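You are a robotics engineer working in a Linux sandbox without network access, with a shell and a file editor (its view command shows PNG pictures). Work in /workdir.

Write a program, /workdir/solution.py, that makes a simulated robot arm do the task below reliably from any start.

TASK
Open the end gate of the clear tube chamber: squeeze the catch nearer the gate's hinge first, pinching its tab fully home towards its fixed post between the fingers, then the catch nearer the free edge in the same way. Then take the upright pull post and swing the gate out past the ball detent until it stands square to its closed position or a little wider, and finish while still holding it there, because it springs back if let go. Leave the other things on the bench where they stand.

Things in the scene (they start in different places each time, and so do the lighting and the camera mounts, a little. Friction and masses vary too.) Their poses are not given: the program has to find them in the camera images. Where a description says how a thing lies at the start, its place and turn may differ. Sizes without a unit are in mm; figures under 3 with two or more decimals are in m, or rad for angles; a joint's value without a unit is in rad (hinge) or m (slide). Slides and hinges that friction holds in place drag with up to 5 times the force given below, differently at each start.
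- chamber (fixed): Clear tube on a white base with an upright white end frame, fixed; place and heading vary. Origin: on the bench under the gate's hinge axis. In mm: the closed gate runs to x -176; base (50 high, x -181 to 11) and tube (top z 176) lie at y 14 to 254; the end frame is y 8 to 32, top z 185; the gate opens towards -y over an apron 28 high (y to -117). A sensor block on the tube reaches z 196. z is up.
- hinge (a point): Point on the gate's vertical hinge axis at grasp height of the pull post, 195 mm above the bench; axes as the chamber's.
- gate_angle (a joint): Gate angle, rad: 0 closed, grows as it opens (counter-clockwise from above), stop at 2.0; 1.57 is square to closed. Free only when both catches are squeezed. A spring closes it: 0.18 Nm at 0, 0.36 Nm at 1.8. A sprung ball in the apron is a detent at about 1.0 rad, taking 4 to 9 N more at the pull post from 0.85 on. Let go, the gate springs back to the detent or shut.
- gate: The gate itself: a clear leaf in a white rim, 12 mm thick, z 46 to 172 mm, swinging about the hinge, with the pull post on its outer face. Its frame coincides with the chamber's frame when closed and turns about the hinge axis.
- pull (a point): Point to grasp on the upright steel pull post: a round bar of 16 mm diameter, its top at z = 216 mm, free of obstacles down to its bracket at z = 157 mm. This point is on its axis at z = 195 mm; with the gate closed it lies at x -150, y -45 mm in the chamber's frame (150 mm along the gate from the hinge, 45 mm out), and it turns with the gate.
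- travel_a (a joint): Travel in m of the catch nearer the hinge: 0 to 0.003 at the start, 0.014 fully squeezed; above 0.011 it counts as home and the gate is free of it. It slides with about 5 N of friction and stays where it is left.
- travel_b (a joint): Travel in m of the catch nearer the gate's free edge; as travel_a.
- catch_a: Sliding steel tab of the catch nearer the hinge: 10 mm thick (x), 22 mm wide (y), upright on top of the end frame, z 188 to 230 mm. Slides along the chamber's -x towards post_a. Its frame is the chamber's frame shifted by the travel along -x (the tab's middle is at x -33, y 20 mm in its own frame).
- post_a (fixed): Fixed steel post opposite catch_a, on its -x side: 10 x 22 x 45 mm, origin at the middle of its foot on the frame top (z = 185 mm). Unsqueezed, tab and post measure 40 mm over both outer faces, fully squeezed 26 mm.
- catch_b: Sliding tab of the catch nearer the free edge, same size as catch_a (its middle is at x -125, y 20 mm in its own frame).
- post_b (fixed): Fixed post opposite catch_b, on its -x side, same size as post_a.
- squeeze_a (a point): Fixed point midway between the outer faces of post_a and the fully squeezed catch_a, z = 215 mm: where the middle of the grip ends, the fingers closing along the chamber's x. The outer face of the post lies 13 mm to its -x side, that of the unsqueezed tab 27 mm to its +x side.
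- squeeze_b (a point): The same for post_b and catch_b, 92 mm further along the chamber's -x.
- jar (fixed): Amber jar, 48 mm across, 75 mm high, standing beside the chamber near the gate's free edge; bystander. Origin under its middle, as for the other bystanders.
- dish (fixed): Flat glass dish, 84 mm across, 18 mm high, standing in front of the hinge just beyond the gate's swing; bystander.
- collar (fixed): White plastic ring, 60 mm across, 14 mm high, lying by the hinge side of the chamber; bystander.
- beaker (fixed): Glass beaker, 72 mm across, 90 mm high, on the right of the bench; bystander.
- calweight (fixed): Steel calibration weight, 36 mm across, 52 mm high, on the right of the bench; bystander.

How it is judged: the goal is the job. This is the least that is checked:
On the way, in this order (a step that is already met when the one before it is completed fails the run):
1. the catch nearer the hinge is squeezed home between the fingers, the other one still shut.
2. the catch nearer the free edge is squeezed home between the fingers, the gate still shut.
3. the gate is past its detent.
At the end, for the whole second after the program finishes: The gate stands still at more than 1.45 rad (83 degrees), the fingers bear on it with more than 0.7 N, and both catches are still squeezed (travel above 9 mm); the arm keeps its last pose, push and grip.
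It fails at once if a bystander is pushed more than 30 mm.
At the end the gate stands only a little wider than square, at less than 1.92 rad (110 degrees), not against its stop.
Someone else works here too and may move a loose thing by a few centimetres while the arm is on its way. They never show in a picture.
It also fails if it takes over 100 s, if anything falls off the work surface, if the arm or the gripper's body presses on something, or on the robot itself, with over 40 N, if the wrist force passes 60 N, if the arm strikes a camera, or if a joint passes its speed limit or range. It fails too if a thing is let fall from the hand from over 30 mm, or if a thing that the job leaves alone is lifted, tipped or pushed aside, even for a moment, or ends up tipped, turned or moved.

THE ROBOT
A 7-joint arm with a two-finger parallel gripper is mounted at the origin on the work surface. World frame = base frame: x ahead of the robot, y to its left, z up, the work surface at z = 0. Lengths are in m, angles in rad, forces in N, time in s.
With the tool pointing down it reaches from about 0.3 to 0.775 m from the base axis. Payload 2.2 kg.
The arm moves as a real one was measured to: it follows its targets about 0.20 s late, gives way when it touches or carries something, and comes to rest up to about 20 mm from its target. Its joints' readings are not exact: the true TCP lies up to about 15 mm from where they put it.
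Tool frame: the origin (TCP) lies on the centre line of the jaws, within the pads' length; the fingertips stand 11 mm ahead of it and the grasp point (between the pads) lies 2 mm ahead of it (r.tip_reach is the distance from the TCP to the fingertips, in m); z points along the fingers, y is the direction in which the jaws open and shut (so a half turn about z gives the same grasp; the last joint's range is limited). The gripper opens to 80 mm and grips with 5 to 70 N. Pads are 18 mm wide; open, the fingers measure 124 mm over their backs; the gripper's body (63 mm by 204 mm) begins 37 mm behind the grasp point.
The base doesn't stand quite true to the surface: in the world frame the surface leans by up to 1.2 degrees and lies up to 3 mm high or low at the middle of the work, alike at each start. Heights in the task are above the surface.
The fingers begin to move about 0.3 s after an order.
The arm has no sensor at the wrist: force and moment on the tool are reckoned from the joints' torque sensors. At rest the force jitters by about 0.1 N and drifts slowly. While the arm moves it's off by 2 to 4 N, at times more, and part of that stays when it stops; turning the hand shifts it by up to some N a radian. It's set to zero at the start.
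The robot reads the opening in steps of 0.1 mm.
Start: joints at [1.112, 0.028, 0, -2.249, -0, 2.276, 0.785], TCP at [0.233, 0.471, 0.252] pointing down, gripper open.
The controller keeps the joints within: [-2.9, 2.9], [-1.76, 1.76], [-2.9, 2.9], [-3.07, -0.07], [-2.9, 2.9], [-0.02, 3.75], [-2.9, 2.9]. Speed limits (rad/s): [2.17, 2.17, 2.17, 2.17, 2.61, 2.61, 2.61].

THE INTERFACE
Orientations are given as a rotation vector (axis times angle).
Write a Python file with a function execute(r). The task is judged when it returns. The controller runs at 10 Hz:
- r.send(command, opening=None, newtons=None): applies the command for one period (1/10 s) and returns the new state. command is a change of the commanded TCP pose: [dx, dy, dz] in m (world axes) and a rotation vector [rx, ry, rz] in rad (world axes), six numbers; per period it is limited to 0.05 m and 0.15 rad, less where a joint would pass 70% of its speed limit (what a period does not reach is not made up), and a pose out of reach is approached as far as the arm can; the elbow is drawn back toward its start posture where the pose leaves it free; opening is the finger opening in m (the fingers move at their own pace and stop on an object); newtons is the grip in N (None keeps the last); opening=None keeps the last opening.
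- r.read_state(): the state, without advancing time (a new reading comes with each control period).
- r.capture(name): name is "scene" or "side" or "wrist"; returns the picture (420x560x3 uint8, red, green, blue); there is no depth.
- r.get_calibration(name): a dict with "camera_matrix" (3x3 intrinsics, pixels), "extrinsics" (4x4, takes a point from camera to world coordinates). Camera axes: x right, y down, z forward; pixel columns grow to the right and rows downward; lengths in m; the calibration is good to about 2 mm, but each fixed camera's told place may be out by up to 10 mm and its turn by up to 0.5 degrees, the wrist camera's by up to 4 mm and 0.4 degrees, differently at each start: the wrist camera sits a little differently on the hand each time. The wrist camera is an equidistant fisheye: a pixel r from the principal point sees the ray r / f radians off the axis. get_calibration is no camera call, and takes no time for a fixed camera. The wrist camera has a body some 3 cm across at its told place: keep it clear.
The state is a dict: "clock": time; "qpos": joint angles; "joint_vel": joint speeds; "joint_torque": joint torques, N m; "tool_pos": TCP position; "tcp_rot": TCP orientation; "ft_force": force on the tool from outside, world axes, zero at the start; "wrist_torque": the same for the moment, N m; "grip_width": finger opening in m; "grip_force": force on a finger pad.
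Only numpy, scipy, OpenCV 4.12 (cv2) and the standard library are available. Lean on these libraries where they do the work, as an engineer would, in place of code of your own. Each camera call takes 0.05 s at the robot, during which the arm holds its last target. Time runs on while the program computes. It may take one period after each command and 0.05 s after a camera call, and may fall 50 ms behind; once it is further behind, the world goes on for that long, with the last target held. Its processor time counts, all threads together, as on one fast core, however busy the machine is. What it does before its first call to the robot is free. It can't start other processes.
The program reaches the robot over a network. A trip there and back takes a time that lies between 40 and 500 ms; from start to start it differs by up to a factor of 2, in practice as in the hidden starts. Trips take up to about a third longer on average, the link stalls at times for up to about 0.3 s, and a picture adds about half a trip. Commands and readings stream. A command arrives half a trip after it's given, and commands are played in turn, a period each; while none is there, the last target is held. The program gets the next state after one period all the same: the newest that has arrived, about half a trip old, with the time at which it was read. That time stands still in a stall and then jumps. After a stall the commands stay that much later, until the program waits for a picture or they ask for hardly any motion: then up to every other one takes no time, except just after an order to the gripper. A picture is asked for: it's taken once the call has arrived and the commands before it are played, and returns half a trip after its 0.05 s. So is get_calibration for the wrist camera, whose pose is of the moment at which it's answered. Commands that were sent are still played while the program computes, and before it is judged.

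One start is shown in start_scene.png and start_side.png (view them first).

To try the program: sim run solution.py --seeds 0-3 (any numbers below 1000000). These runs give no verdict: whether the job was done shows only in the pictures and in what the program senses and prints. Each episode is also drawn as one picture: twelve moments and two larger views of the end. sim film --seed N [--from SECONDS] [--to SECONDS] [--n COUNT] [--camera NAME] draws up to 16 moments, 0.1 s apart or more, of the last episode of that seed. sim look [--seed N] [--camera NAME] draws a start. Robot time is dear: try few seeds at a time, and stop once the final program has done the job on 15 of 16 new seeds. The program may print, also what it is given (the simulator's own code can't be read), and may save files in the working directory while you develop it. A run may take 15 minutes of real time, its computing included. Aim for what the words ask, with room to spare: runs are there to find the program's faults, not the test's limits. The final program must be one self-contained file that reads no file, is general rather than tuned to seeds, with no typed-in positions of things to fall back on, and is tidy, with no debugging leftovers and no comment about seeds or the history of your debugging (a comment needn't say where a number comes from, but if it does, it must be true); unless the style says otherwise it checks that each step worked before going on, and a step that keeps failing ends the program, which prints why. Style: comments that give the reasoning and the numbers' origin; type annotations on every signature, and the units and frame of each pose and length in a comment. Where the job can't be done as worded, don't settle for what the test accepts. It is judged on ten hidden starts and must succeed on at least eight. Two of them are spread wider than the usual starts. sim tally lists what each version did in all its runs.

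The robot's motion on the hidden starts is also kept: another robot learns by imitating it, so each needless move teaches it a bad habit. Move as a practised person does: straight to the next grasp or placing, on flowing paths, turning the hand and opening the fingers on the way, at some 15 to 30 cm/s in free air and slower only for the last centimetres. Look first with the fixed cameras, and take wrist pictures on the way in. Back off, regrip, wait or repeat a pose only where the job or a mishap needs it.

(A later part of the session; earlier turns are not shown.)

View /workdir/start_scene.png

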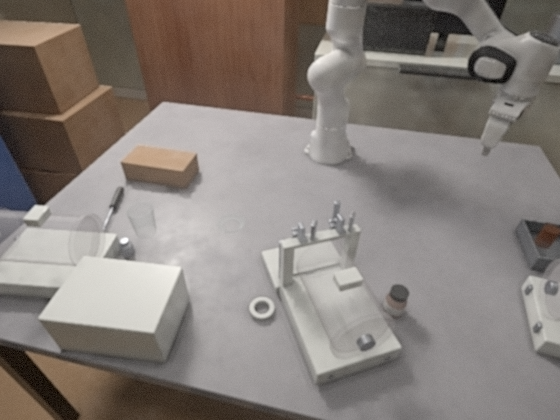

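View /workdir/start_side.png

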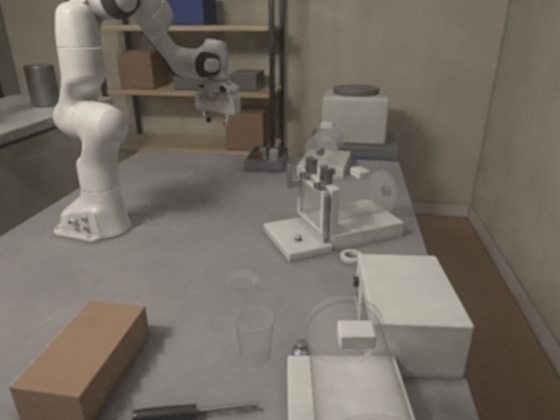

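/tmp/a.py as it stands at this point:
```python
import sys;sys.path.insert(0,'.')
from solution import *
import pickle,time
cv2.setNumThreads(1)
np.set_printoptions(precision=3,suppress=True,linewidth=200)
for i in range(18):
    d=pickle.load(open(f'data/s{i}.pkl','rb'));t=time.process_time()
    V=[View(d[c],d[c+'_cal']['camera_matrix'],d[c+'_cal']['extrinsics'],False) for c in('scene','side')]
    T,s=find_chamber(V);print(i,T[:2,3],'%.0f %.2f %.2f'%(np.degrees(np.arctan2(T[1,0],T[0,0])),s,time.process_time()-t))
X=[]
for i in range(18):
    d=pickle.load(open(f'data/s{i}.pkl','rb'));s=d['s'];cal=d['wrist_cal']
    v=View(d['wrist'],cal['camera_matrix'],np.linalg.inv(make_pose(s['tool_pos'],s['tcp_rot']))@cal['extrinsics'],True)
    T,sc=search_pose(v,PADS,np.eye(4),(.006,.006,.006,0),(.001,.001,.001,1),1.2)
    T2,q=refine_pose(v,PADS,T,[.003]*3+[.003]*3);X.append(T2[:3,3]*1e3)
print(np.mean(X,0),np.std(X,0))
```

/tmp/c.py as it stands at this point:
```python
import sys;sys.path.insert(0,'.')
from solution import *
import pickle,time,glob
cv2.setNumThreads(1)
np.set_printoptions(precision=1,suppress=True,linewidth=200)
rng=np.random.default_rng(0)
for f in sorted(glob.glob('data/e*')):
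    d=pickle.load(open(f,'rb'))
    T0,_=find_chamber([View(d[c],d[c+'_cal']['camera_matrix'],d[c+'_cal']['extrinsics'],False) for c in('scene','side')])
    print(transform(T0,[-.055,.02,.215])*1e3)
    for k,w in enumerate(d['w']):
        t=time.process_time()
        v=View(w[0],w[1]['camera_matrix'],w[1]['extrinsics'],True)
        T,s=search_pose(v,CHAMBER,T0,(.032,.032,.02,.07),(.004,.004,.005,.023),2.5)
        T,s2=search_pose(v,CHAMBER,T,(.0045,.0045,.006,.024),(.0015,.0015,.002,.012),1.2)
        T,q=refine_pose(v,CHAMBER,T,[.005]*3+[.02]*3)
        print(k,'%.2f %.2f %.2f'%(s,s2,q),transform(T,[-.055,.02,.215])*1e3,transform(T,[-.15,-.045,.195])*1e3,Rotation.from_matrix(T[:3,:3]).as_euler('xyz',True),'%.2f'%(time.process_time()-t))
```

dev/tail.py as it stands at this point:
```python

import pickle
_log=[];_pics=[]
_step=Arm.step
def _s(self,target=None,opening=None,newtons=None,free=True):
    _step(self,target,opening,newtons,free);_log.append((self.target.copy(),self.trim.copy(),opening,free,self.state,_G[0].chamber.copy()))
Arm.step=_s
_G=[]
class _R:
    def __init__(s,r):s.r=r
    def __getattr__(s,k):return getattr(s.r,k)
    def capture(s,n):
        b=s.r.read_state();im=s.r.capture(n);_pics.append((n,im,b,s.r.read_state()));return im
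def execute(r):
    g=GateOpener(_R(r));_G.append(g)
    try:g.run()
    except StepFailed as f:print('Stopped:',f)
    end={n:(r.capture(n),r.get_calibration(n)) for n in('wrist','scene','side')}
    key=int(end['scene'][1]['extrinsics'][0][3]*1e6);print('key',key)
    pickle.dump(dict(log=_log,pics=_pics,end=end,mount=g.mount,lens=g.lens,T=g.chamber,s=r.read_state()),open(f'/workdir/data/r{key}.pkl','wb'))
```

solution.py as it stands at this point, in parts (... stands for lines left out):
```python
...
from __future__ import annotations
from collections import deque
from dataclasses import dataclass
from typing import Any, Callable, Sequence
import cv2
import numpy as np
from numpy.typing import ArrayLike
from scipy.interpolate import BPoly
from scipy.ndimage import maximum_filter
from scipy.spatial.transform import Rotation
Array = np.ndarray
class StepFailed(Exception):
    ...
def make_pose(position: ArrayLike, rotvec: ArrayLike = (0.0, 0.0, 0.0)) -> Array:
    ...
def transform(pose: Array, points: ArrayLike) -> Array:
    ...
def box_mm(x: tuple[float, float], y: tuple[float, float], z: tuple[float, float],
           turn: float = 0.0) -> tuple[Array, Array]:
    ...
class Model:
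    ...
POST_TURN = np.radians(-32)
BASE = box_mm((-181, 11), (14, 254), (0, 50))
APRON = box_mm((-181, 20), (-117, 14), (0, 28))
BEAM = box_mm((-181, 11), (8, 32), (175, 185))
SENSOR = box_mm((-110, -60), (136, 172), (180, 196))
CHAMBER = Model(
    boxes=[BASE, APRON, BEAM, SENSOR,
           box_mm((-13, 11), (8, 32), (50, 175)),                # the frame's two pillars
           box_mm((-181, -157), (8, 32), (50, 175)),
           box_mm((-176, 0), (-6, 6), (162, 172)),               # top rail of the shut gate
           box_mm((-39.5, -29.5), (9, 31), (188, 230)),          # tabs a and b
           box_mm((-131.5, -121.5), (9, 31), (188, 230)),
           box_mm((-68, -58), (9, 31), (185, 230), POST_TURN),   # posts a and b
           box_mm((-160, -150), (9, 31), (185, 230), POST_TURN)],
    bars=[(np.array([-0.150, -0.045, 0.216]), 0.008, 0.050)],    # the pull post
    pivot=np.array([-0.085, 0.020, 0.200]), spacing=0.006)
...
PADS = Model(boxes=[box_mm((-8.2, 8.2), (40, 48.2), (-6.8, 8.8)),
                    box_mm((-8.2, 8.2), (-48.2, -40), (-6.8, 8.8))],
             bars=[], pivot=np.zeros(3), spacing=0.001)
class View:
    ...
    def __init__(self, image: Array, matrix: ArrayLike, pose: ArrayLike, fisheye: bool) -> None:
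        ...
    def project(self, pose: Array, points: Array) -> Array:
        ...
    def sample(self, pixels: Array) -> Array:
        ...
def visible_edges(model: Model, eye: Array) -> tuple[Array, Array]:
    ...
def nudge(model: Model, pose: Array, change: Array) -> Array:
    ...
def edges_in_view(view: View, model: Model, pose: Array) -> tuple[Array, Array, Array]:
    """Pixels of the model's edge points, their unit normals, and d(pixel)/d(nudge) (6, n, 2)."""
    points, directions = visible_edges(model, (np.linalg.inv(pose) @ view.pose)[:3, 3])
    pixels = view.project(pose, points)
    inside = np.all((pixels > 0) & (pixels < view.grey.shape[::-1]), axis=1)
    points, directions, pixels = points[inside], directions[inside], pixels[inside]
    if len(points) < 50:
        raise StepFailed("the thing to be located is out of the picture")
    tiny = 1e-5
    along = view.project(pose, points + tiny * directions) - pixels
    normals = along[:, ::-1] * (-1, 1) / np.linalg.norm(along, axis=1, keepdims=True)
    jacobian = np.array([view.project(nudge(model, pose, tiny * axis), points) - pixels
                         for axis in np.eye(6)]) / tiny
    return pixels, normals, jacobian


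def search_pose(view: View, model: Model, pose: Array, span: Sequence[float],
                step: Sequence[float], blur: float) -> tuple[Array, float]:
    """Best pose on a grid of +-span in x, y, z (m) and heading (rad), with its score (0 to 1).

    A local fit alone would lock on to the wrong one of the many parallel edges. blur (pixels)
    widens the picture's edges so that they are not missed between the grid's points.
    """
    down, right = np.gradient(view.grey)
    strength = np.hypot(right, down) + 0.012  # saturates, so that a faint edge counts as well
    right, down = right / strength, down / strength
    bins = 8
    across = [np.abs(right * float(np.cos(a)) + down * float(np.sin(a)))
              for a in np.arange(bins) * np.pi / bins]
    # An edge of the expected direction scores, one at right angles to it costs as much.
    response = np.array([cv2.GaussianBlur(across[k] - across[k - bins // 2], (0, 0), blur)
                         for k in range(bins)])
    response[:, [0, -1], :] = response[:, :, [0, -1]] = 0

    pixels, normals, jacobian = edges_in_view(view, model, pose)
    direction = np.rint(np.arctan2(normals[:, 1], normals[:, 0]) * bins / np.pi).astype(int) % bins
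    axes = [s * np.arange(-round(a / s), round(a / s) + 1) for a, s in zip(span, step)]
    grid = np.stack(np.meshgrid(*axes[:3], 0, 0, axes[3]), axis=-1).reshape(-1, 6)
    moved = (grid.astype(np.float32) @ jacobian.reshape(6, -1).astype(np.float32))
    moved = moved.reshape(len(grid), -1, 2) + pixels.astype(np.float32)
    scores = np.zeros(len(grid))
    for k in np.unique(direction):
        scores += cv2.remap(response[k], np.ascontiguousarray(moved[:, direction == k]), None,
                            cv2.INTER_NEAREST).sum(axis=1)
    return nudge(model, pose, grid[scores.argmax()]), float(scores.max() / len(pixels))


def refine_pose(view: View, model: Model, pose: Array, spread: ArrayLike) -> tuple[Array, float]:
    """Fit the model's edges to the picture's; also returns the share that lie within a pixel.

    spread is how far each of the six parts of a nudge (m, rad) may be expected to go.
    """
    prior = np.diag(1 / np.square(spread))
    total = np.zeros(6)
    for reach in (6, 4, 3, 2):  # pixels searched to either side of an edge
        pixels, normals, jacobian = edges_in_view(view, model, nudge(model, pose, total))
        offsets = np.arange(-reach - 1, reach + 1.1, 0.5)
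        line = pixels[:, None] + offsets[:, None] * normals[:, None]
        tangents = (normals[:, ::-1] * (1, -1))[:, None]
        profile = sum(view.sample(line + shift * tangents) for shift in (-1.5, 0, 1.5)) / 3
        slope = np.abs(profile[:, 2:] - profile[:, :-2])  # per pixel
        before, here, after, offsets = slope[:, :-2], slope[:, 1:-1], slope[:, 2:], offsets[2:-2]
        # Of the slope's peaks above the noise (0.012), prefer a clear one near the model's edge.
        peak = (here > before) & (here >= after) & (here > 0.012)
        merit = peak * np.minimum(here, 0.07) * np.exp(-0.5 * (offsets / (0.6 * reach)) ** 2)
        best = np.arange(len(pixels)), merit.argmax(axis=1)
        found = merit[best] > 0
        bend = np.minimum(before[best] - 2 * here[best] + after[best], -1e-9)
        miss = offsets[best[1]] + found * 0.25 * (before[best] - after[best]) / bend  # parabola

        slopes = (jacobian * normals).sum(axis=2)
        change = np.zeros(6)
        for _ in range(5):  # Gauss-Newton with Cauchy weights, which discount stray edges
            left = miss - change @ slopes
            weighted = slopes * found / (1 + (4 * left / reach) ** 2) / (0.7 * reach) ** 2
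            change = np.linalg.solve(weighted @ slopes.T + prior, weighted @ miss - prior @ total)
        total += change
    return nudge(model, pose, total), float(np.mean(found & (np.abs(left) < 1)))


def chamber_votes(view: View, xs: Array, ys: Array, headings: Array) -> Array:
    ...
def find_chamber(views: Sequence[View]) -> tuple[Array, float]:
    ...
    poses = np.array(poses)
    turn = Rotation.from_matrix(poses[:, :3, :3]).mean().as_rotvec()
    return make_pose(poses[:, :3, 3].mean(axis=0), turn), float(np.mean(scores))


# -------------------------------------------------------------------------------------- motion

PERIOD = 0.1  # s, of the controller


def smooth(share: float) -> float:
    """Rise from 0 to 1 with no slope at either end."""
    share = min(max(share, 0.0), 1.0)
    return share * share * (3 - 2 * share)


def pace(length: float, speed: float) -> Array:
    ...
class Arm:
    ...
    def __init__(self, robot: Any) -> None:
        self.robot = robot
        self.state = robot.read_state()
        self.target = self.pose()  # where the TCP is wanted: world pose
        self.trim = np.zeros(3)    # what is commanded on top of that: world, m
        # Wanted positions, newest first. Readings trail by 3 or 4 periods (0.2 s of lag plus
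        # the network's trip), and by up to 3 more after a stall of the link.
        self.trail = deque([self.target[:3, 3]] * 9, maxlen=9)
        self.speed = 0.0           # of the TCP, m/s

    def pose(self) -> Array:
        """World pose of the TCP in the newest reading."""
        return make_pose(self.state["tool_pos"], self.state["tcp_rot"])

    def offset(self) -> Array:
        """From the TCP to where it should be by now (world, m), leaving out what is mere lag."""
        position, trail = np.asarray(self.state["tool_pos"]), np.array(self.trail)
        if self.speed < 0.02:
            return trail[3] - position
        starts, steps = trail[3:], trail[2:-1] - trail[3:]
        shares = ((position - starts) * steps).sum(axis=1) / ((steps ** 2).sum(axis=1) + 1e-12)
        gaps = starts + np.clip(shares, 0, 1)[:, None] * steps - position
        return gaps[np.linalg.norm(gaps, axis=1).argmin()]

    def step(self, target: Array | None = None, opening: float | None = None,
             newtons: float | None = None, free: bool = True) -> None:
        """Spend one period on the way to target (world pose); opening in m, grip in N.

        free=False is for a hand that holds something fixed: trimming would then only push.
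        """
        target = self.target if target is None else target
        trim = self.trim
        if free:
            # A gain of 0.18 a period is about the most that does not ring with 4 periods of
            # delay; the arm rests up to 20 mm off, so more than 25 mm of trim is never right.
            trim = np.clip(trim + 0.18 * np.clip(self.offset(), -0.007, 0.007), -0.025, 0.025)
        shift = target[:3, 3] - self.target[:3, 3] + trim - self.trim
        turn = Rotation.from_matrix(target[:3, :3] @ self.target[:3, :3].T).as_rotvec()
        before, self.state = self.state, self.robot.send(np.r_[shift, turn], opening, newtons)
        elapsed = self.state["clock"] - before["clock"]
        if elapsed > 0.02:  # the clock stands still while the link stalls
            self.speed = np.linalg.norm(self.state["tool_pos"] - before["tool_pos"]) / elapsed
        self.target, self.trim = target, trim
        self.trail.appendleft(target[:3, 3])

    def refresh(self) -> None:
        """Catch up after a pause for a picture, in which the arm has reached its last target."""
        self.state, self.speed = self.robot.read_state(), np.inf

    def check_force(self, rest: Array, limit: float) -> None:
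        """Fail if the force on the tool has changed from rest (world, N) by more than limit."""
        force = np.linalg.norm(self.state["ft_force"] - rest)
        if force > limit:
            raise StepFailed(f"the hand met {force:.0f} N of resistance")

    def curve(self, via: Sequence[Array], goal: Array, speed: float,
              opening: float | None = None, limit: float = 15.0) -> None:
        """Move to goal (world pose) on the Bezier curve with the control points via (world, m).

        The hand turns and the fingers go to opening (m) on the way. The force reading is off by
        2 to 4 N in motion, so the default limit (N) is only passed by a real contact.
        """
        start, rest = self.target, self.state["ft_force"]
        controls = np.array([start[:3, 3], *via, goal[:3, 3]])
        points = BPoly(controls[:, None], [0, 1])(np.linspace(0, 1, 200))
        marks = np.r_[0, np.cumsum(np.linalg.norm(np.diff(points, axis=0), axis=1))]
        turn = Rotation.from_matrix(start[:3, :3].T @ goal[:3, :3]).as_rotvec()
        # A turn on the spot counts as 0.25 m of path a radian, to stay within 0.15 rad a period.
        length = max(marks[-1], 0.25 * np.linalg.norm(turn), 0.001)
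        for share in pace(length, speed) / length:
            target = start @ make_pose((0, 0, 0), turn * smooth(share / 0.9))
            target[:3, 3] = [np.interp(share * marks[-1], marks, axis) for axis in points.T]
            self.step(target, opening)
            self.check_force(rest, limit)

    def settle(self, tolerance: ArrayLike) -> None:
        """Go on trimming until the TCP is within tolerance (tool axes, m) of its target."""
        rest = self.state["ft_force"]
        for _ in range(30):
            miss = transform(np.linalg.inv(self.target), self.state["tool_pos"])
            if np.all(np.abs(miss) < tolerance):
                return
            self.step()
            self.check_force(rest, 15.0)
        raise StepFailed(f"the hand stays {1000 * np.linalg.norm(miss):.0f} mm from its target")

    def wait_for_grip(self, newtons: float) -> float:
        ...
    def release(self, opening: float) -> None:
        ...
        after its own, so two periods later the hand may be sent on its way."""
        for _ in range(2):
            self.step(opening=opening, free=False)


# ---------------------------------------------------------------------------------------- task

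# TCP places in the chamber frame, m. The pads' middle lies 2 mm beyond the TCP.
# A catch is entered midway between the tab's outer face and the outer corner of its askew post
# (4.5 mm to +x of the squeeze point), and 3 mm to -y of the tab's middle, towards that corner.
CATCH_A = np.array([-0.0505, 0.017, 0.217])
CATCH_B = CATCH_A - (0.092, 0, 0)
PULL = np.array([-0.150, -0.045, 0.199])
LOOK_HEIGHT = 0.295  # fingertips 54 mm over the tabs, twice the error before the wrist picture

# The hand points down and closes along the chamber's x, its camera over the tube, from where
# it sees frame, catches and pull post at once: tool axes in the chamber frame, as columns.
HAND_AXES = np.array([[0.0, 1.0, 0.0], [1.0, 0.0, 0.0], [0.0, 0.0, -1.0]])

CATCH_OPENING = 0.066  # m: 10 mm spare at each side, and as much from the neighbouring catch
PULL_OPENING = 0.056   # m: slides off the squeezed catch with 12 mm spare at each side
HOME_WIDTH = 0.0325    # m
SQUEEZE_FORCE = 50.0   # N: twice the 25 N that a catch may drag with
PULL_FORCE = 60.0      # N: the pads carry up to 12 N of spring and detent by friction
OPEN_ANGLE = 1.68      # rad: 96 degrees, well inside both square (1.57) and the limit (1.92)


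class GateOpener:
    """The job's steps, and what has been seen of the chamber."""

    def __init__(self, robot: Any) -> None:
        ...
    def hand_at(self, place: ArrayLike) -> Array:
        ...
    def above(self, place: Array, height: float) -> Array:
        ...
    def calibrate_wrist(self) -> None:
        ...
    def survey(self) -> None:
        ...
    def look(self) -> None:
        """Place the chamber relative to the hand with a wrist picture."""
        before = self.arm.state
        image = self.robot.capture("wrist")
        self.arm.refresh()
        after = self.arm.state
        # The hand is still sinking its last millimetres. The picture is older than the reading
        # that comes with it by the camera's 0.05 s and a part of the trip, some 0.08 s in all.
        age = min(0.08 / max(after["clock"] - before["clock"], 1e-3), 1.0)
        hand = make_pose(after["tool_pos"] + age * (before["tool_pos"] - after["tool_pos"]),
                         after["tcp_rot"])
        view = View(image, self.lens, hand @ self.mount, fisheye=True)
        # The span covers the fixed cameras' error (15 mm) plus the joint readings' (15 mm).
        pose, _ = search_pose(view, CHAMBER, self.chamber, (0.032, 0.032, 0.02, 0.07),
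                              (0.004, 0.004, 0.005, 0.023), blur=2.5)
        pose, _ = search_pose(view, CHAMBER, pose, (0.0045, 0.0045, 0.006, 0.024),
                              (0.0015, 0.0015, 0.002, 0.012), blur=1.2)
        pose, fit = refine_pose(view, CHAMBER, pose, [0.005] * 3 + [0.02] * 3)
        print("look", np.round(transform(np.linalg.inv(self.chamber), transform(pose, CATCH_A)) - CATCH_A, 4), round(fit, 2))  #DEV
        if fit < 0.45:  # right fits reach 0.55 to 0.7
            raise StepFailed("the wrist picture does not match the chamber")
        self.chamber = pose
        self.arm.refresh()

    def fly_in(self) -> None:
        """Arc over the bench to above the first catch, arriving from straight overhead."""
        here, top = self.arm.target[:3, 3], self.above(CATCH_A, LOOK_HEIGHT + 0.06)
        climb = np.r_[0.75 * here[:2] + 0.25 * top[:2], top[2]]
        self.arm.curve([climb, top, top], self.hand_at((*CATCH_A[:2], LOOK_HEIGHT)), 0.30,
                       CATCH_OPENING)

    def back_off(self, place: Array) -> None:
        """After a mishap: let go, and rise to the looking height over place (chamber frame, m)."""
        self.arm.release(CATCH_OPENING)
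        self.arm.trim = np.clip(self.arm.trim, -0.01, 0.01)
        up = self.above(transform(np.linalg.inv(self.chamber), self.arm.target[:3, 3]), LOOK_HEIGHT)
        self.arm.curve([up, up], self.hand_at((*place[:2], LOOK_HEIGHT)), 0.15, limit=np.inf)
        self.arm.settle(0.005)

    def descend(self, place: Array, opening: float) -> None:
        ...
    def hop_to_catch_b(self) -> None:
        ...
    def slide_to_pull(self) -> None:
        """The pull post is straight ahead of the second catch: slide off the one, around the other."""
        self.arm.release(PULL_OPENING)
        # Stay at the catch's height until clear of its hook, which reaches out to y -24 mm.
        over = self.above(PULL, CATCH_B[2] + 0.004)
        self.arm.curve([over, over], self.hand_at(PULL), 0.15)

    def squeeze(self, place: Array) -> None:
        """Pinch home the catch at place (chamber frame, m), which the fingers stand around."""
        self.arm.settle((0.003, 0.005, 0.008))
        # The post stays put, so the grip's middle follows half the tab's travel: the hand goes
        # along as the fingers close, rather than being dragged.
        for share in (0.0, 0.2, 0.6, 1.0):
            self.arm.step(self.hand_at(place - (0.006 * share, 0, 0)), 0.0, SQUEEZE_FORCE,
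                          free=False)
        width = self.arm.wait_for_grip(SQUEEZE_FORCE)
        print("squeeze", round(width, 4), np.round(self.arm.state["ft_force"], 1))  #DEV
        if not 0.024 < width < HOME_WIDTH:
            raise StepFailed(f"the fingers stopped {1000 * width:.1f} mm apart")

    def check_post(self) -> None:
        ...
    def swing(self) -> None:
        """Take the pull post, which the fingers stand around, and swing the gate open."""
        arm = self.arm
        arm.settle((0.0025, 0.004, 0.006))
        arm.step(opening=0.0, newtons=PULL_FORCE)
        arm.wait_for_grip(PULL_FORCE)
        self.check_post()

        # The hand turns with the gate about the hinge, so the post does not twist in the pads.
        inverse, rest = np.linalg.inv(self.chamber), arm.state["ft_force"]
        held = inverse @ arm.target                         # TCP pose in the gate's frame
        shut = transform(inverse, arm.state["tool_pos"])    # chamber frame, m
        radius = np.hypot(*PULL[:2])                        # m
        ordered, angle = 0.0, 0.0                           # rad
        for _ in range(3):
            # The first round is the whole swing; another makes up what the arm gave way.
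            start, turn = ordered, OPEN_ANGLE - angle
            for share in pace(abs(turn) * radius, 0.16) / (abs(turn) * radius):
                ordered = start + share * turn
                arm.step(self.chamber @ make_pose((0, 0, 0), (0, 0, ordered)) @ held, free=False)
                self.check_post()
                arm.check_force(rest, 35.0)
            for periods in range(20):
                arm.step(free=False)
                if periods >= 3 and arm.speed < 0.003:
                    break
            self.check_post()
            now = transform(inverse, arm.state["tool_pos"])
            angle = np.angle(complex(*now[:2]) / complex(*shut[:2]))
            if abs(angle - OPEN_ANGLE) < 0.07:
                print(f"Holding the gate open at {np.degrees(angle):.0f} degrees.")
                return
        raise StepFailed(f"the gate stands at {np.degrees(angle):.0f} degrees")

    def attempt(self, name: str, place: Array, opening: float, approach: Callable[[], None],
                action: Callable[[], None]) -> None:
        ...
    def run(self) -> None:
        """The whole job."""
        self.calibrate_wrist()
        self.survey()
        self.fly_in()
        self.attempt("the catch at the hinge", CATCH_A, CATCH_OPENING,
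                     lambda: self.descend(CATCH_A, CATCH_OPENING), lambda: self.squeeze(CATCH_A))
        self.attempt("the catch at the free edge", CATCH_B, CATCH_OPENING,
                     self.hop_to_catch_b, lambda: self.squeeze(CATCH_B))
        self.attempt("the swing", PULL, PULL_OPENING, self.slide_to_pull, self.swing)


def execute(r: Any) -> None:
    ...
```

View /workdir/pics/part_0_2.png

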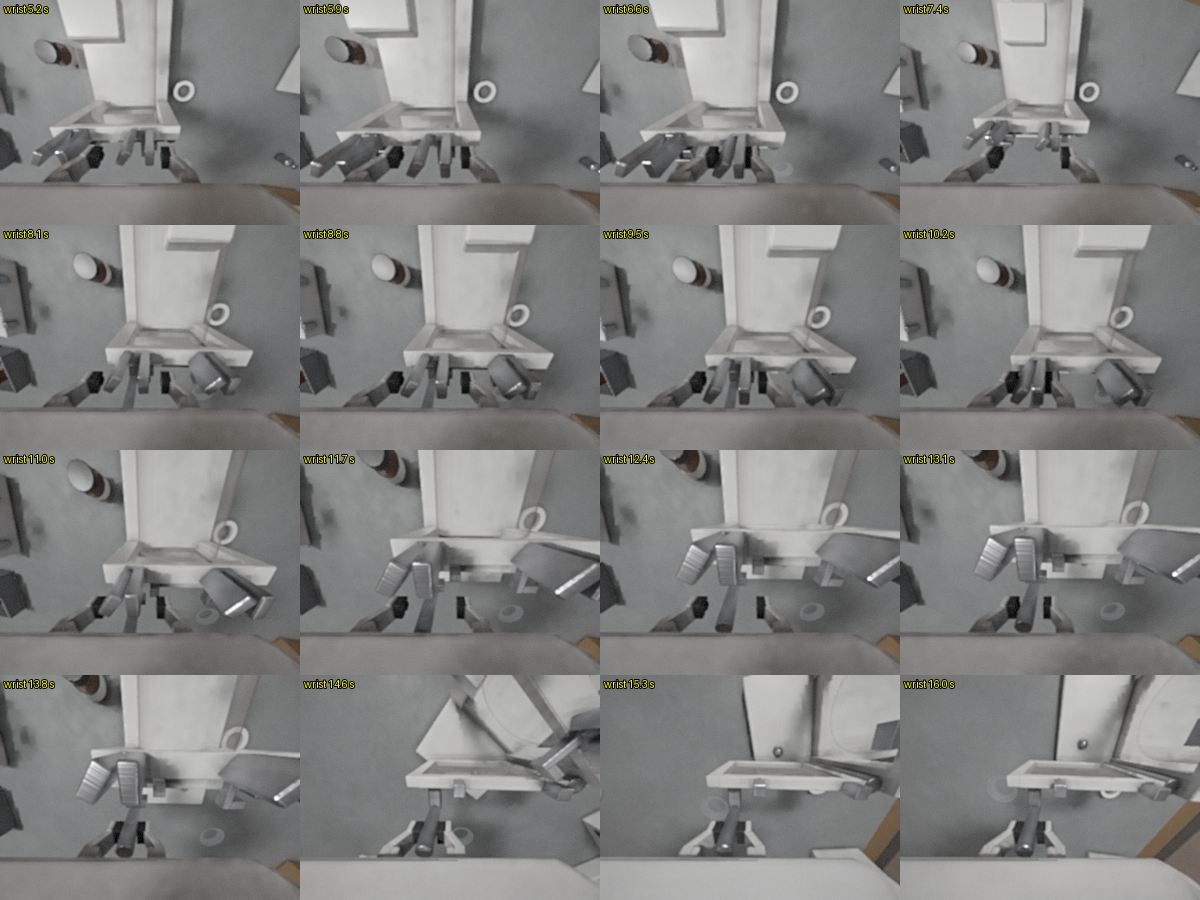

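```bash
cd /workdir; cat > dev/kin.py <<'E'
import numpy as np
from scipy.spatial.transform import Rotation as Rot
DH=[(0,.333,0),(0,0,-np.pi/2),(0,.316,np.pi/2),(.0825,0,np.pi/2),(-.0825,.384,-np.pi/2),(0,0,np.pi/2),(.088,0,np.pi/2)]
def fk(q):
    T=np.eye(4);ax=[];o=[]
    for (a,d,al),t in zip(DH,q):
        ca,sa,c,s=np.cos(al),np.sin(al),np.cos(t),np.sin(t)
        T=T@np.array([[c,-s,0,a],[s*ca,c*ca,-sa,-d*sa],[s*sa,c*sa,ca,d*ca],[0,0,0,1]]);ax.append(T[:3,2]);o.append(T[:3,3])
    p=T[:3,3]+T[:3,2]*.2104;ax=np.array(ax)
    return p,T[:3,:3]@Rot.from_euler('z',-np.pi/4).as_matrix(),np.vstack([np.cross(ax,p-np.array(o)).T,ax.T])
E
cat > /tmp/d.py <<'E'
import sys;sys.path.insert(0,'dev')
from kin import *
import pickle,glob,cv2
np.set_printoptions(precision=4,suppress=True)
q0=np.array([1.112,0.028,0,-2.249,0,2.276,.785]);print(fk(q0)[0])
im=np.full((7*170,1950,3),255,np.uint8)
for n,f in enumerate(sorted(glob.glob('data/e*'))):
    L=pickle.load(open(f,'rb'))['log'];s=L[0][2];print(fk(s['qpos'])[0],s['tool_pos'])
    E=[];Q=[]
    for k in range(4,len(L)):
        s=L[k][2];p=(L[k-3][0]+L[k-4][0])/2 if n==0 else L[k-3][0]*.7+L[k-4][0]*.3;R=Rot.from_rotvec([L[k-3][1],L[k-4][1]]).mean([.5,.5] if n==0 else [.7,.3])
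        J=fk(s['qpos'])[2];e=np.r_[s['tool_pos']-p,(Rot.from_rotvec(s['tcp_rot'])*R.inv()).as_rotvec()]
        E.append(np.insert(np.linalg.solve(np.delete(J,2,1),e),2,0));Q.append(s['joint_vel'])
    E=np.array(E);Q=np.array(Q);print(L[0][2]['qpos'],L[-1][2]['qpos'])
    for j in range(7):
        y0=j*170+85;x=n*650+np.arange(len(E))*4
        for g in(-.02,-.01,0,.01,.02):cv2.line(im,(n*650,int(y0-g*3500)),(n*650+620,int(y0-g*3500)),(0,0,0) if g==0 else (220,220,220))
        cv2.polylines(im,[np.c_[x,y0-E[:,j]*3500].astype(np.int32)],False,(0,0,255),2);cv2.polylines(im,[np.c_[x,y0-np.clip(Q[:,j],-.2,.2)*400].astype(np.int32)],False,(255,0,0))
cv2.imwrite('/tmp/z.png',im)
E
python3 /tmp/d.py
```

View /tmp/z.png

```text
[0.2324 0.4705 0.2497]
[0.2314 0.4684 0.247 ] [0.2314 0.4684 0.2492]
[ 1.1119  0.0281  0.0001 -2.255   0.      2.2759  0.7854] [ 0.0873  0.2266  0.0009 -1.9407  0.0128  2.1495  0.9725]
[0.2314 0.4684 0.247 ] [0.2314 0.4684 0.2492]
[ 1.1119  0.0281  0.0001 -2.2549 -0.      2.2759  0.7854] [ 0.5052  0.0628  0.0075 -2.1596  0.0119  2.2051  0.7188]
[0.2314 0.4684 0.247 ] [0.2314 0.4684 0.2492]
[ 1.1119  0.0281  0.0001 -2.255   0.      2.2759  0.7854] [ 0.349   0.2746  0.0015 -1.8723  0.0121  2.1294  0.9211]
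```

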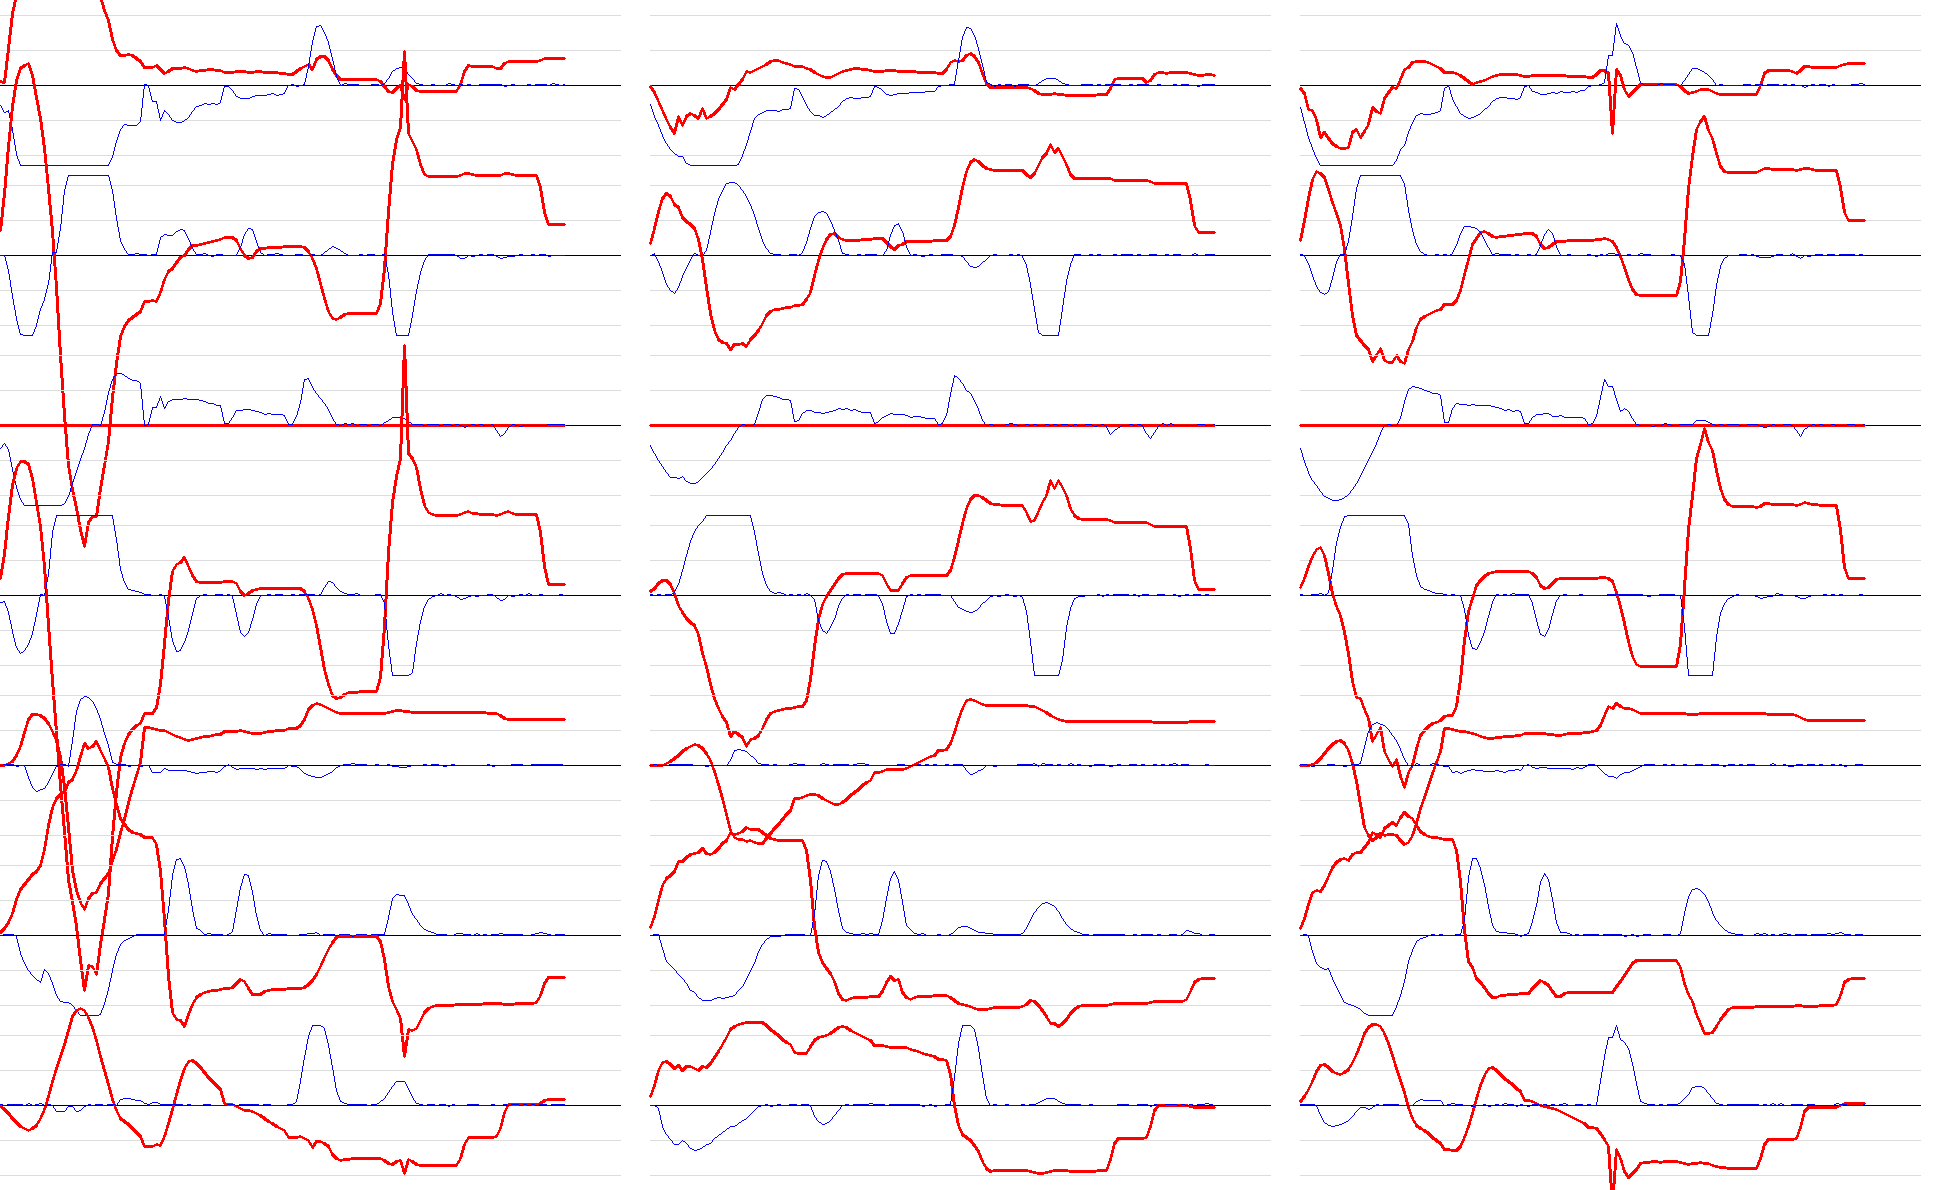

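```bash
cd /workdir; python3 - <<'E'
s=open('solution.py').read()
def rep(a,b):
    global s
    assert s.count(a)==1,a
    s=s.replace(a,b)
def between(a,b,new):
    global s
    i=s.index(a);j=s.index(b,i);s=s[:i]+new+s[j:]
rep('''    inside = np.all((pixels > 0) & (pixels < view.grey.shape[::-1]), axis=1)
    points, directions, pixels = points[inside], directions[inside], pixels[inside]
    if len(points) < 50:
        raise StepFailed("the thing to be located is out of the picture")
''','')
rep('''    response[:, [0, -1], :] = response[:, :, [0, -1]] = 0

    pixels, normals, jacobian = edges_in_view(view, model, pose)
''','''
    pixels, normals, jacobian = edges_in_view(view, model, pose)
    pixels, normals, jacobian = pixels[::2], normals[::2], jacobian[:, ::2]  # enough for a search
''')
rep('''        found = merit[best] > 0
''','''        inside = np.all((pixels > 0) & (pixels < view.grey.shape[::-1]), axis=1)
        found = inside & (merit[best] > 0)
''')
rep('float(np.mean(found & (np.abs(left) < 1)))','np.sum(found & (np.abs(left) < 1)) / max(inside.sum(), 1)')
between('        # Wanted positions, newest','    def pose(self)','''        # Wanted positions (world, m), newest first. Readings trail by about 3 periods: 0.2 s of
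        # lag plus the network's trip.
        self.trail = deque([self.target[:3, 3]] * 6, maxlen=6)
        self.speed = 0.0           # of the TCP, m/s

''')
between('    def offset(self)','    def step(self','''    def correction(self) -> Array:
        """What to add to the trim in this period (world, m).

        Friction leaves the hand up to a centimetre off, to a side that depends on how it has
        just moved. All grasps are made from above, so only sinking and resting are learnt from.
        """
        travel = self.trail[2] - self.trail[5]
        if np.hypot(*travel[:2]) > 0.006 or travel[2] > 0.001:
            return np.zeros(3)
        miss = np.clip(self.trail[3] - self.state["tool_pos"], -0.007, 0.007)
        if travel[2] < -0.002 or self.speed > 0.02:
            miss[2] = 0  # while sinking, the miss in height is mere lag
        # 0.2 a period hardly overshoots with this delay; stuck joints need more to break loose.
        return miss * (0.3 if self.speed < 0.003 else 0.2)

''')
between('    def step(self','        turn = Rotation.from_matrix(target','''    def step(self, target: Array | None = None, opening: float | None = None,
             newtons: float | None = None, free: bool = True, lead: ArrayLike = 0.0) -> None:
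        """Spend one period on the way to target (world pose); opening in m, grip in N.

        free=False is for a hand that holds something fixed: trimming would then only push.
        lead (world, m) is added to the trim, against friction that is known to come.
        """
        target = self.target if target is None else target
        # The arm rests up to 20 mm off, so more than 25 mm of trim is never right.
        trim = np.clip(self.trim + lead + free * self.correction(), -0.025, 0.025)
        shift = target[:3, 3] - self.target[:3, 3] + trim - self.trim
''')
between('    def refresh','    def check_force','''    def refresh(self) -> None:
        """Catch up after a pause for a picture, in which the arm has reached its last target."""
        self.state = self.robot.read_state()
        self.trail.extend([self.target[:3, 3]] * self.trail.maxlen)

''')
rep('''              opening: float | None = None, limit: float = 15.0) -> None:
        """Move to goal (world pose) on the Bezier curve with the control points via (world, m).

        The hand turns and the fingers go to opening (m) on the way. The force reading is off by
        2 to 4 N in motion, so the default limit (N) is only passed by a real contact.
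''','''              opening: float | None = None, limit: float = CONTACT_FORCE,
              lead: ArrayLike = 0.0) -> None:
        """Move to goal (world pose) on the Bezier curve with the control points via (world, m).

        On the way the hand turns, the fingers go to opening (m) and the trim grows by lead
        (world, m). speed is in m/s; a force beyond limit (N) ends the move as a failure.
''')
rep('''        for share in pace(length, speed) / length:
''','''        shares = pace(length, speed) / length
        for share in shares:
''')
rep('self.step(target, opening)','self.step(target, opening, lead=np.divide(lead, len(shares)))')
rep('self.check_force(rest, 15.0)','self.check_force(rest, CONTACT_FORCE)')
rep('''PERIOD = 0.1  # s, of the controller
''','''PERIOD = 0.1          # s, of the controller
CONTACT_FORCE = 15.0  # N: surely a contact, as the reading is off by only 2 to 4 N in motion
''')
rep("        self.arm.trim = np.clip(self.arm.trim, -0.01, 0.01)\n","")
between('# TCP places','LOOK_HEIGHT =','''# TCP places in the chamber frame, m. The pads' middle lies 2 mm beyond the TCP, and the hand
# tends to end 1 to 5 mm low. A catch is entered midway between the tab's outer face and the outer
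# corner of its askew post (4.5 mm to +x of the squeeze point), and midway in y between the tab's
# middle (20 mm) and that corner (13 mm), so that the 18 mm pads cover both.
CATCH_A = np.array([-0.0505, 0.0165, 0.219])
CATCH_B = CATCH_A - (0.092, 0, 0)
PULL = np.array([-0.150, -0.045, 0.202])
''')
between('HOME_WIDTH','SQUEEZE_FORCE','''# With its post askew a catch at its stop measures 29.5 mm by touch, not the 26 mm of the task's
# description; it would count as home 3 mm short of that. Below 24 mm the fingers have missed.
HOME_WIDTHS = (0.024, 0.031)  # m
''')
rep('0.024 < width < HOME_WIDTH:','HOME_WIDTHS[0] < width < HOME_WIDTHS[1]:')
rep('(0.032, 0.032, 0.02, 0.07)','(0.036, 0.036, 0.02, 0.07)')
rep('''        """Arc over the bench to above the first catch, arriving from straight overhead."""''','''        """Arc over the bench to straight above the first catch, look, and sink around it."""''')
rep('''0.30,
                       CATCH_OPENING)
''','''0.30,
                       CATCH_OPENING)
        self.descend(CATCH_A, CATCH_OPENING)
''')
rep('''        self.fly_in()
''','')
rep("lambda: self.descend(CATCH_A, CATCH_OPENING), lambda","self.fly_in, lambda")
between('        # Stay at the catch','    def squeeze','''        # Stay high until clear of the catch's hook, which reaches out to y -24 mm. Drawn towards
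        # the base, the hand sags by up to 8 mm and was measured to stop 6 mm short.
        over = self.above(PULL, CATCH_B[2] + 0.012)
        inward = -np.r_[over[:2], 0] / np.hypot(*over[:2])
        self.arm.curve([over, over], self.hand_at(PULL), 0.15, lead=0.006 * inward)

''')
rep('self.arm.settle((0.003, 0.005, 0.008))','''# The fingers take 0.5 s to reach the tab, time enough to sink the last 15 mm.
        self.arm.settle((0.0035, 0.005, 0.015))''')
rep('(0.0, 0.2, 0.6, 1.0)','(0.0, 0.0, 0.2, 0.6, 1.0)')
rep('arm.settle((0.0025, 0.004, 0.006))','arm.settle((0.003, 0.005, 0.008))  # closest across the pads, which hold to 9 mm each way')
rep('''OPEN_ANGLE = 1.68      # rad: 96 degrees''','''OPEN_ANGLE = 1.68      # rad: 96 degrees''')
rep("start, turn = ordered, OPEN_ANGLE - angle","start, turn = ordered, OPEN_ANGLE - angle + (0.04 if angle == 0 else 0)")
open('solution.py','w').write(s)
t=open('dev/tail.py').read().replace("free=True):","free=True,lead=0.):").replace("newtons,free);","newtons,free,lead);")
open('dev/tail.py','w').write(t)
E
OMP_NUM_THREADS=1 OPENBLAS_NUM_THREADS=1 python3 /tmp/a.py;  sed -i 's/(.032,.032/(.036,.036/' /tmp/c.py; OMP_NUM_THREADS=1 OPENBLAS_NUM_THREADS=1 python3 /tmp/c.py
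cat > dev/sum.py <<'E'
import sys;sys.path.insert(0,'.')
from solution import *
import pickle
np.set_printoptions(precision=1,suppress=True,linewidth=200,floatmode='fixed',sign=' ')
GATE=Model([box_mm((-176,0),(-6,6),(162,172)),box_mm((-176,0),(-6,6),(46,56)),box_mm((-176,-166),(-6,6),(56,162))],CHAMBER.bars,np.array([-.15,-.045,.2]),.004)
FIX=Model(CHAMBER.boxes[:6],[],CHAMBER.pivot,.004)
for k in sys.argv[1:]:
    d=pickle.load(open(f'data/r{k}.pkl','rb'));I=np.linalg.inv(d['T']);L=d['log']
    P=np.array([transform(I,l[4]['tool_pos']) for l in L])*1e3;W=np.array([l[4]['grip_width'] for l in L])*1e3;t=np.array([l[4]['clock'] for l in L])
    out=''
    for i in range(1,len(L)):
        if P[i-1,2]>243>=P[i,2] and P[i,0]>-200:
            out+=' in%s'%(P[i,:2]-(CATCH_A if P[i,0]>-100 else CATCH_B)[:2]*1e3)
        if W[i-1]>48>=W[i]:
            g=PULL if P[i,1]<-20 else CATCH_A if P[i,0]>-100 else CATCH_B
            out+=' t%.1f%s'%(t[i],P[i]-g*1e3)
    waits=[];n=0
    for l in L:
        if l[3] and l[2] is None and n is not None and np.allclose(l[0],prev): n+=1
        elif n: waits.append(n);n=0
        prev=l[0]
    s=d['s'];H=make_pose(s['tool_pos'],s['tcp_rot']);v=View(d['end']['wrist'][0],d['lens'],H@d['mount'],True)
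    C,_=search_pose(v,FIX,d['T'],(.012,.012,.008,.06),(.002,.002,.004,.015),1.5);C,q1=refine_pose(v,FIX,C,[.005]*3+[.01]*3)
    a=np.angle(complex(*P[-1,:2])/complex(*PULL[:2]));G=d['T']@make_pose((0,0,0),(0,0,a))
    G,_=search_pose(v,GATE,G,(.008,.008,.008,.06),(.001,.001,.002,.015),1.2);G,q2=refine_pose(v,GATE,G,[.005]*3+[.01]*3)
    M=np.linalg.inv(C)@G
    print(k,out,'waits',waits,'\n     read %.1f seen %.1f (%.2f %.2f) post in tool'%(np.degrees(a),np.degrees(np.arctan2(M[1,0],M[0,0])),q1,q2),transform(np.linalg.inv(H)@G,[-.15,-.045,.195])*1e3,'F',s['ft_force'],'w%.1f'%(s['grip_width']*1e3))
E
python3 dev/sum.py 1239666
```

```text
0 [ 0.595 -0.   ] -94 0.37 0.69
1 [0.583 0.165] -58 0.33 0.77
2 [0.645 0.079] -79 0.39 1.19
3 [0.544 0.053] -51 0.37 1.07
4 [ 0.665 -0.041] -83 0.39 0.85
5 [0.678 0.024] -73 0.38 0.76
6 [ 0.621 -0.038] -62 0.35 1.09
7 [0.568 0.052] -67 0.37 0.81
8 [0.617 0.16 ] -64 0.33 1.12
9 [0.678 0.057] -74 0.39 1.15
10 [ 0.625 -0.096] -92 0.39 0.76
11 [0.573 0.034] -70 0.38 1.14
12 [0.657 0.124] -80 0.39 0.90
13 [0.665 0.081] -60 0.34 0.92
14 [0.588 0.076] -40 0.32 0.90
15 [0.609 0.073] -90 0.38 0.92
16 [ 0.645 -0.016] -99 0.37 1.04
17 [0.666 0.001] -70 0.37 0.79
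[-0.347  0.525 -0.407] [1.671 1.528 1.67 ]
[646.9 -41.4 215. ]
0 0.28 0.38 0.64 [650.4 -61.3 211.7] [590.9  37.  190.4] [  1.   -0.1 -93. ] 0.67
1 0.27 0.36 0.59 [649.7 -60.4 212.4] [589.3  37.5 192.1] [  0.3   0.1 -92.7] 0.57
2 0.25 0.34 0.57 [649.  -59.9 213.2] [588.9  38.2 192.6] [  0.5  -0.  -92.8] 0.54
3 0.23 0.32 0.51 [650.6 -60.1 214.8] [590.2  37.8 194.3] [  0.7   0.2 -92.6] 0.48
4 0.19 0.25 0.52 [652.5 -58.1 213.3] [591.1  39.  192.2] [  0.7  -0.2 -92. ] 0.43
5 0.19 0.25 0.56 [652.2 -58.5 215.3] [591.3  38.9 194. ] [  1.   -0.1 -92.2] 0.46
[571.4 221.9 215. ]
0 0.27 0.37 0.64 [571.5 231.2 217.6] [466.1 276.7 195.8] [  1.2  -0.3 -57.6] 0.32
1 0.26 0.37 0.62 [569.6 232.4 217.9] [464.1 277.3 195.4] [  1.1  -0.7 -57.3] 0.50
2 0.22 0.31 0.59 [569.2 232.3 218.6] [463.7 277.2 196.3] [  1.2  -0.6 -57.3] 0.46
3 0.27 0.35 0.51 [571.8 233.5 222.4] [466.1 278.7 201.8] [ -0.   -0.4 -57.6] 0.48
4 0.24 0.32 0.59 [572.3 234.3 222.2] [466.6 279.9 202.3] [  0.2   0.2 -57.7] 0.47
5 0.24 0.30 0.59 [571.9 234.2 222.7] [466.4 279.5 201.1] [  1.3  -0.1 -57.4] 0.47
[654.1 136.4 215. ]
0 0.30 0.39 0.64 [655.9 124.1 216. ] [574.3 204.8 194.1] [  1.3  -0.3 -78.9] 0.57
1 0.28 0.37 0.65 [654.  125.3 214.5] [572.2 205.6 192.2] [  1.1  -0.6 -78.7] 0.52
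2 0.28 0.35 0.59 [653.5 126.  215.4] [571.5 206.2 193.2] [  1.1  -0.6 -78.6] 0.44
3 0.28 0.35 0.62 [655.2 126.5 219.3] [573.4 207.  197.5] [  1.2  -0.3 -78.8] 0.47
4 0.24 0.34 0.62 [656.1 126.5 220.3] [574.  206.8 198.6] [  1.4  -0.1 -78.5] 0.50
5 0.24 0.34 0.66 [656.2 126.2 220. ] [573.9 206.4 198.4] [  1.3  -0.  -78.4] 0.59
1239666  in[-4.0  5.2] t6.2[-0.6  3.3 -0.2] in[ 0.2 -5.9] t9.8[-6.4  1.0 -1.7] t13.0[-0.4 -2.3 -2.9] waits [3, 11, 12] 
     read 93.9 seen 93.7 (0.46 0.64) post in tool [ 4.6 -0.2 -3.0] F [ 5.4  3.2 -5.1] w15.1
```

```bash
cd /workdir; python3 - <<'E'
s=open('solution.py').read()
def rep(a,b):
    global s
    assert s.count(a)==1,a
    s=s.replace(a,b)
rep('''        ordered, angle = 0.0, 0.0                           # rad
        for _ in range(3):
            # The first round is the whole swing; another makes up what the arm gave way.
            start, turn = ordered, OPEN_ANGLE - angle + (0.04 if angle == 0 else 0)
''','''        # The arm was measured to give way to the gate's spring by 0.04 rad.
        ordered, turn = 0.0, OPEN_ANGLE + 0.04              # rad
        for _ in range(3):  # the whole swing, then corrections only if it ends well off
            start = ordered
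''')
rep('''            if abs(angle - OPEN_ANGLE) < 0.07:
''','''            turn = OPEN_ANGLE - angle
            if abs(turn) < 0.07:
''')
open('solution.py','w').write(s)
E
cat > dev/go.sh <<'E'
cd /workdir; cat solution.py dev/tail.py $2 > dev/rec.py; sim run dev/rec.py --seeds $1 > /tmp/out.txt; grep -v -E "drawn|printed" /tmp/out.txt | sed 's/(forces.*limit)//'; python3 dev/sum.py $(awk '$1=="key"{print $2}' /tmp/out.txt)
E
bash dev/go.sh 14-16
```

```text
seed 14: ran (15.01 s, 1.04 s of it while the program computed)
  peaks : {'wrist_N': 12.22, 'joint_speed': 0.53}
    pads [-1.4  1.7 -0.6] 0.57
    survey [0.588 0.076] -40 0.32
    look [0.0091 0.0111 0.0032] 0.6
    squeeze 0.0293 [-2.2  0.1  3.3]
    squeeze 0.0297 [-4.3  1.8  3.8]
    Holding the gate open at 96 degrees.
    key 1239229
seed 15: ran (18.07 s, 0.61 s of it while the program computed)
  peaks : {'wrist_N': 10.76, 'joint_speed': 0.57}
    pads [ 1.1 -2.9 -2. ] 0.56
    survey [0.609 0.073] -90 0.38
    look [-0.0012  0.0043  0.0008] 0.63
    squeeze 0.0291 [ 1.8 -2.   1.8]
    squeeze 0.0295 [-2.6 -2.2  1.5]
    Holding the gate open at 97 degrees.
    key 1222168
seed 16: ran (18.5 s, 0.89 s of it while the program computed)
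  peaks : {'wrist_N': 10.68, 'joint_speed': 0.57}
    pads [-1.9 -0.1 -1.7] 0.6
    survey [ 0.647 -0.016] -99 0.37
    look [0.0037 0.0011 0.0003] 0.57
    squeeze 0.0291 [-1.7  0.3 -0.7]
    squeeze 0.0295 [-3.6 -0.   1.2]
    Holding the gate open at 97 degrees.
    key 1247022
3 run
1239229  in[ 0.4  1.3] t5.8[-3.0  4.0 -0.1] in[ 3.3  3.5] t8.2[-3.4  0.7  1.2] t10.2[ 0.0 -3.7 -0.6] waits [1, 1] 
     read 97.1 seen 96.7 (0.50 0.60) post in tool [ 6.0  0.2  1.6] F [-0.4  3.1 -2.7] w15.1
1222168  in[-1.0  4.1] t6.9[ 0.7 -1.1 -0.7] in[  2.2 -12.1] t10.5[ 0.1  4.4  0.8] t12.9[ 0.5  0.7 -3.5] waits [11, 11, 3] 
     read 96.4 seen 98.3 (0.55 0.58) post in tool [ 0.2 -0.3 -2.6] F [ 3.0  4.0 -6.8] w15.2
1247022  in[-2.0  4.2] t7.5[-1.4 -0.9 -0.4] in[  2.3 -12.7] t10.9[-1.2  3.2  0.9] t13.2[ 1.8  0.8 -3.5] waits [11, 10, 3] 
     read 96.6 seen 98.4 (0.51 0.59) post in tool [ 1.0 -0.4 -2.6] F [ 6.4  3.1 -7.4] w15.1
```

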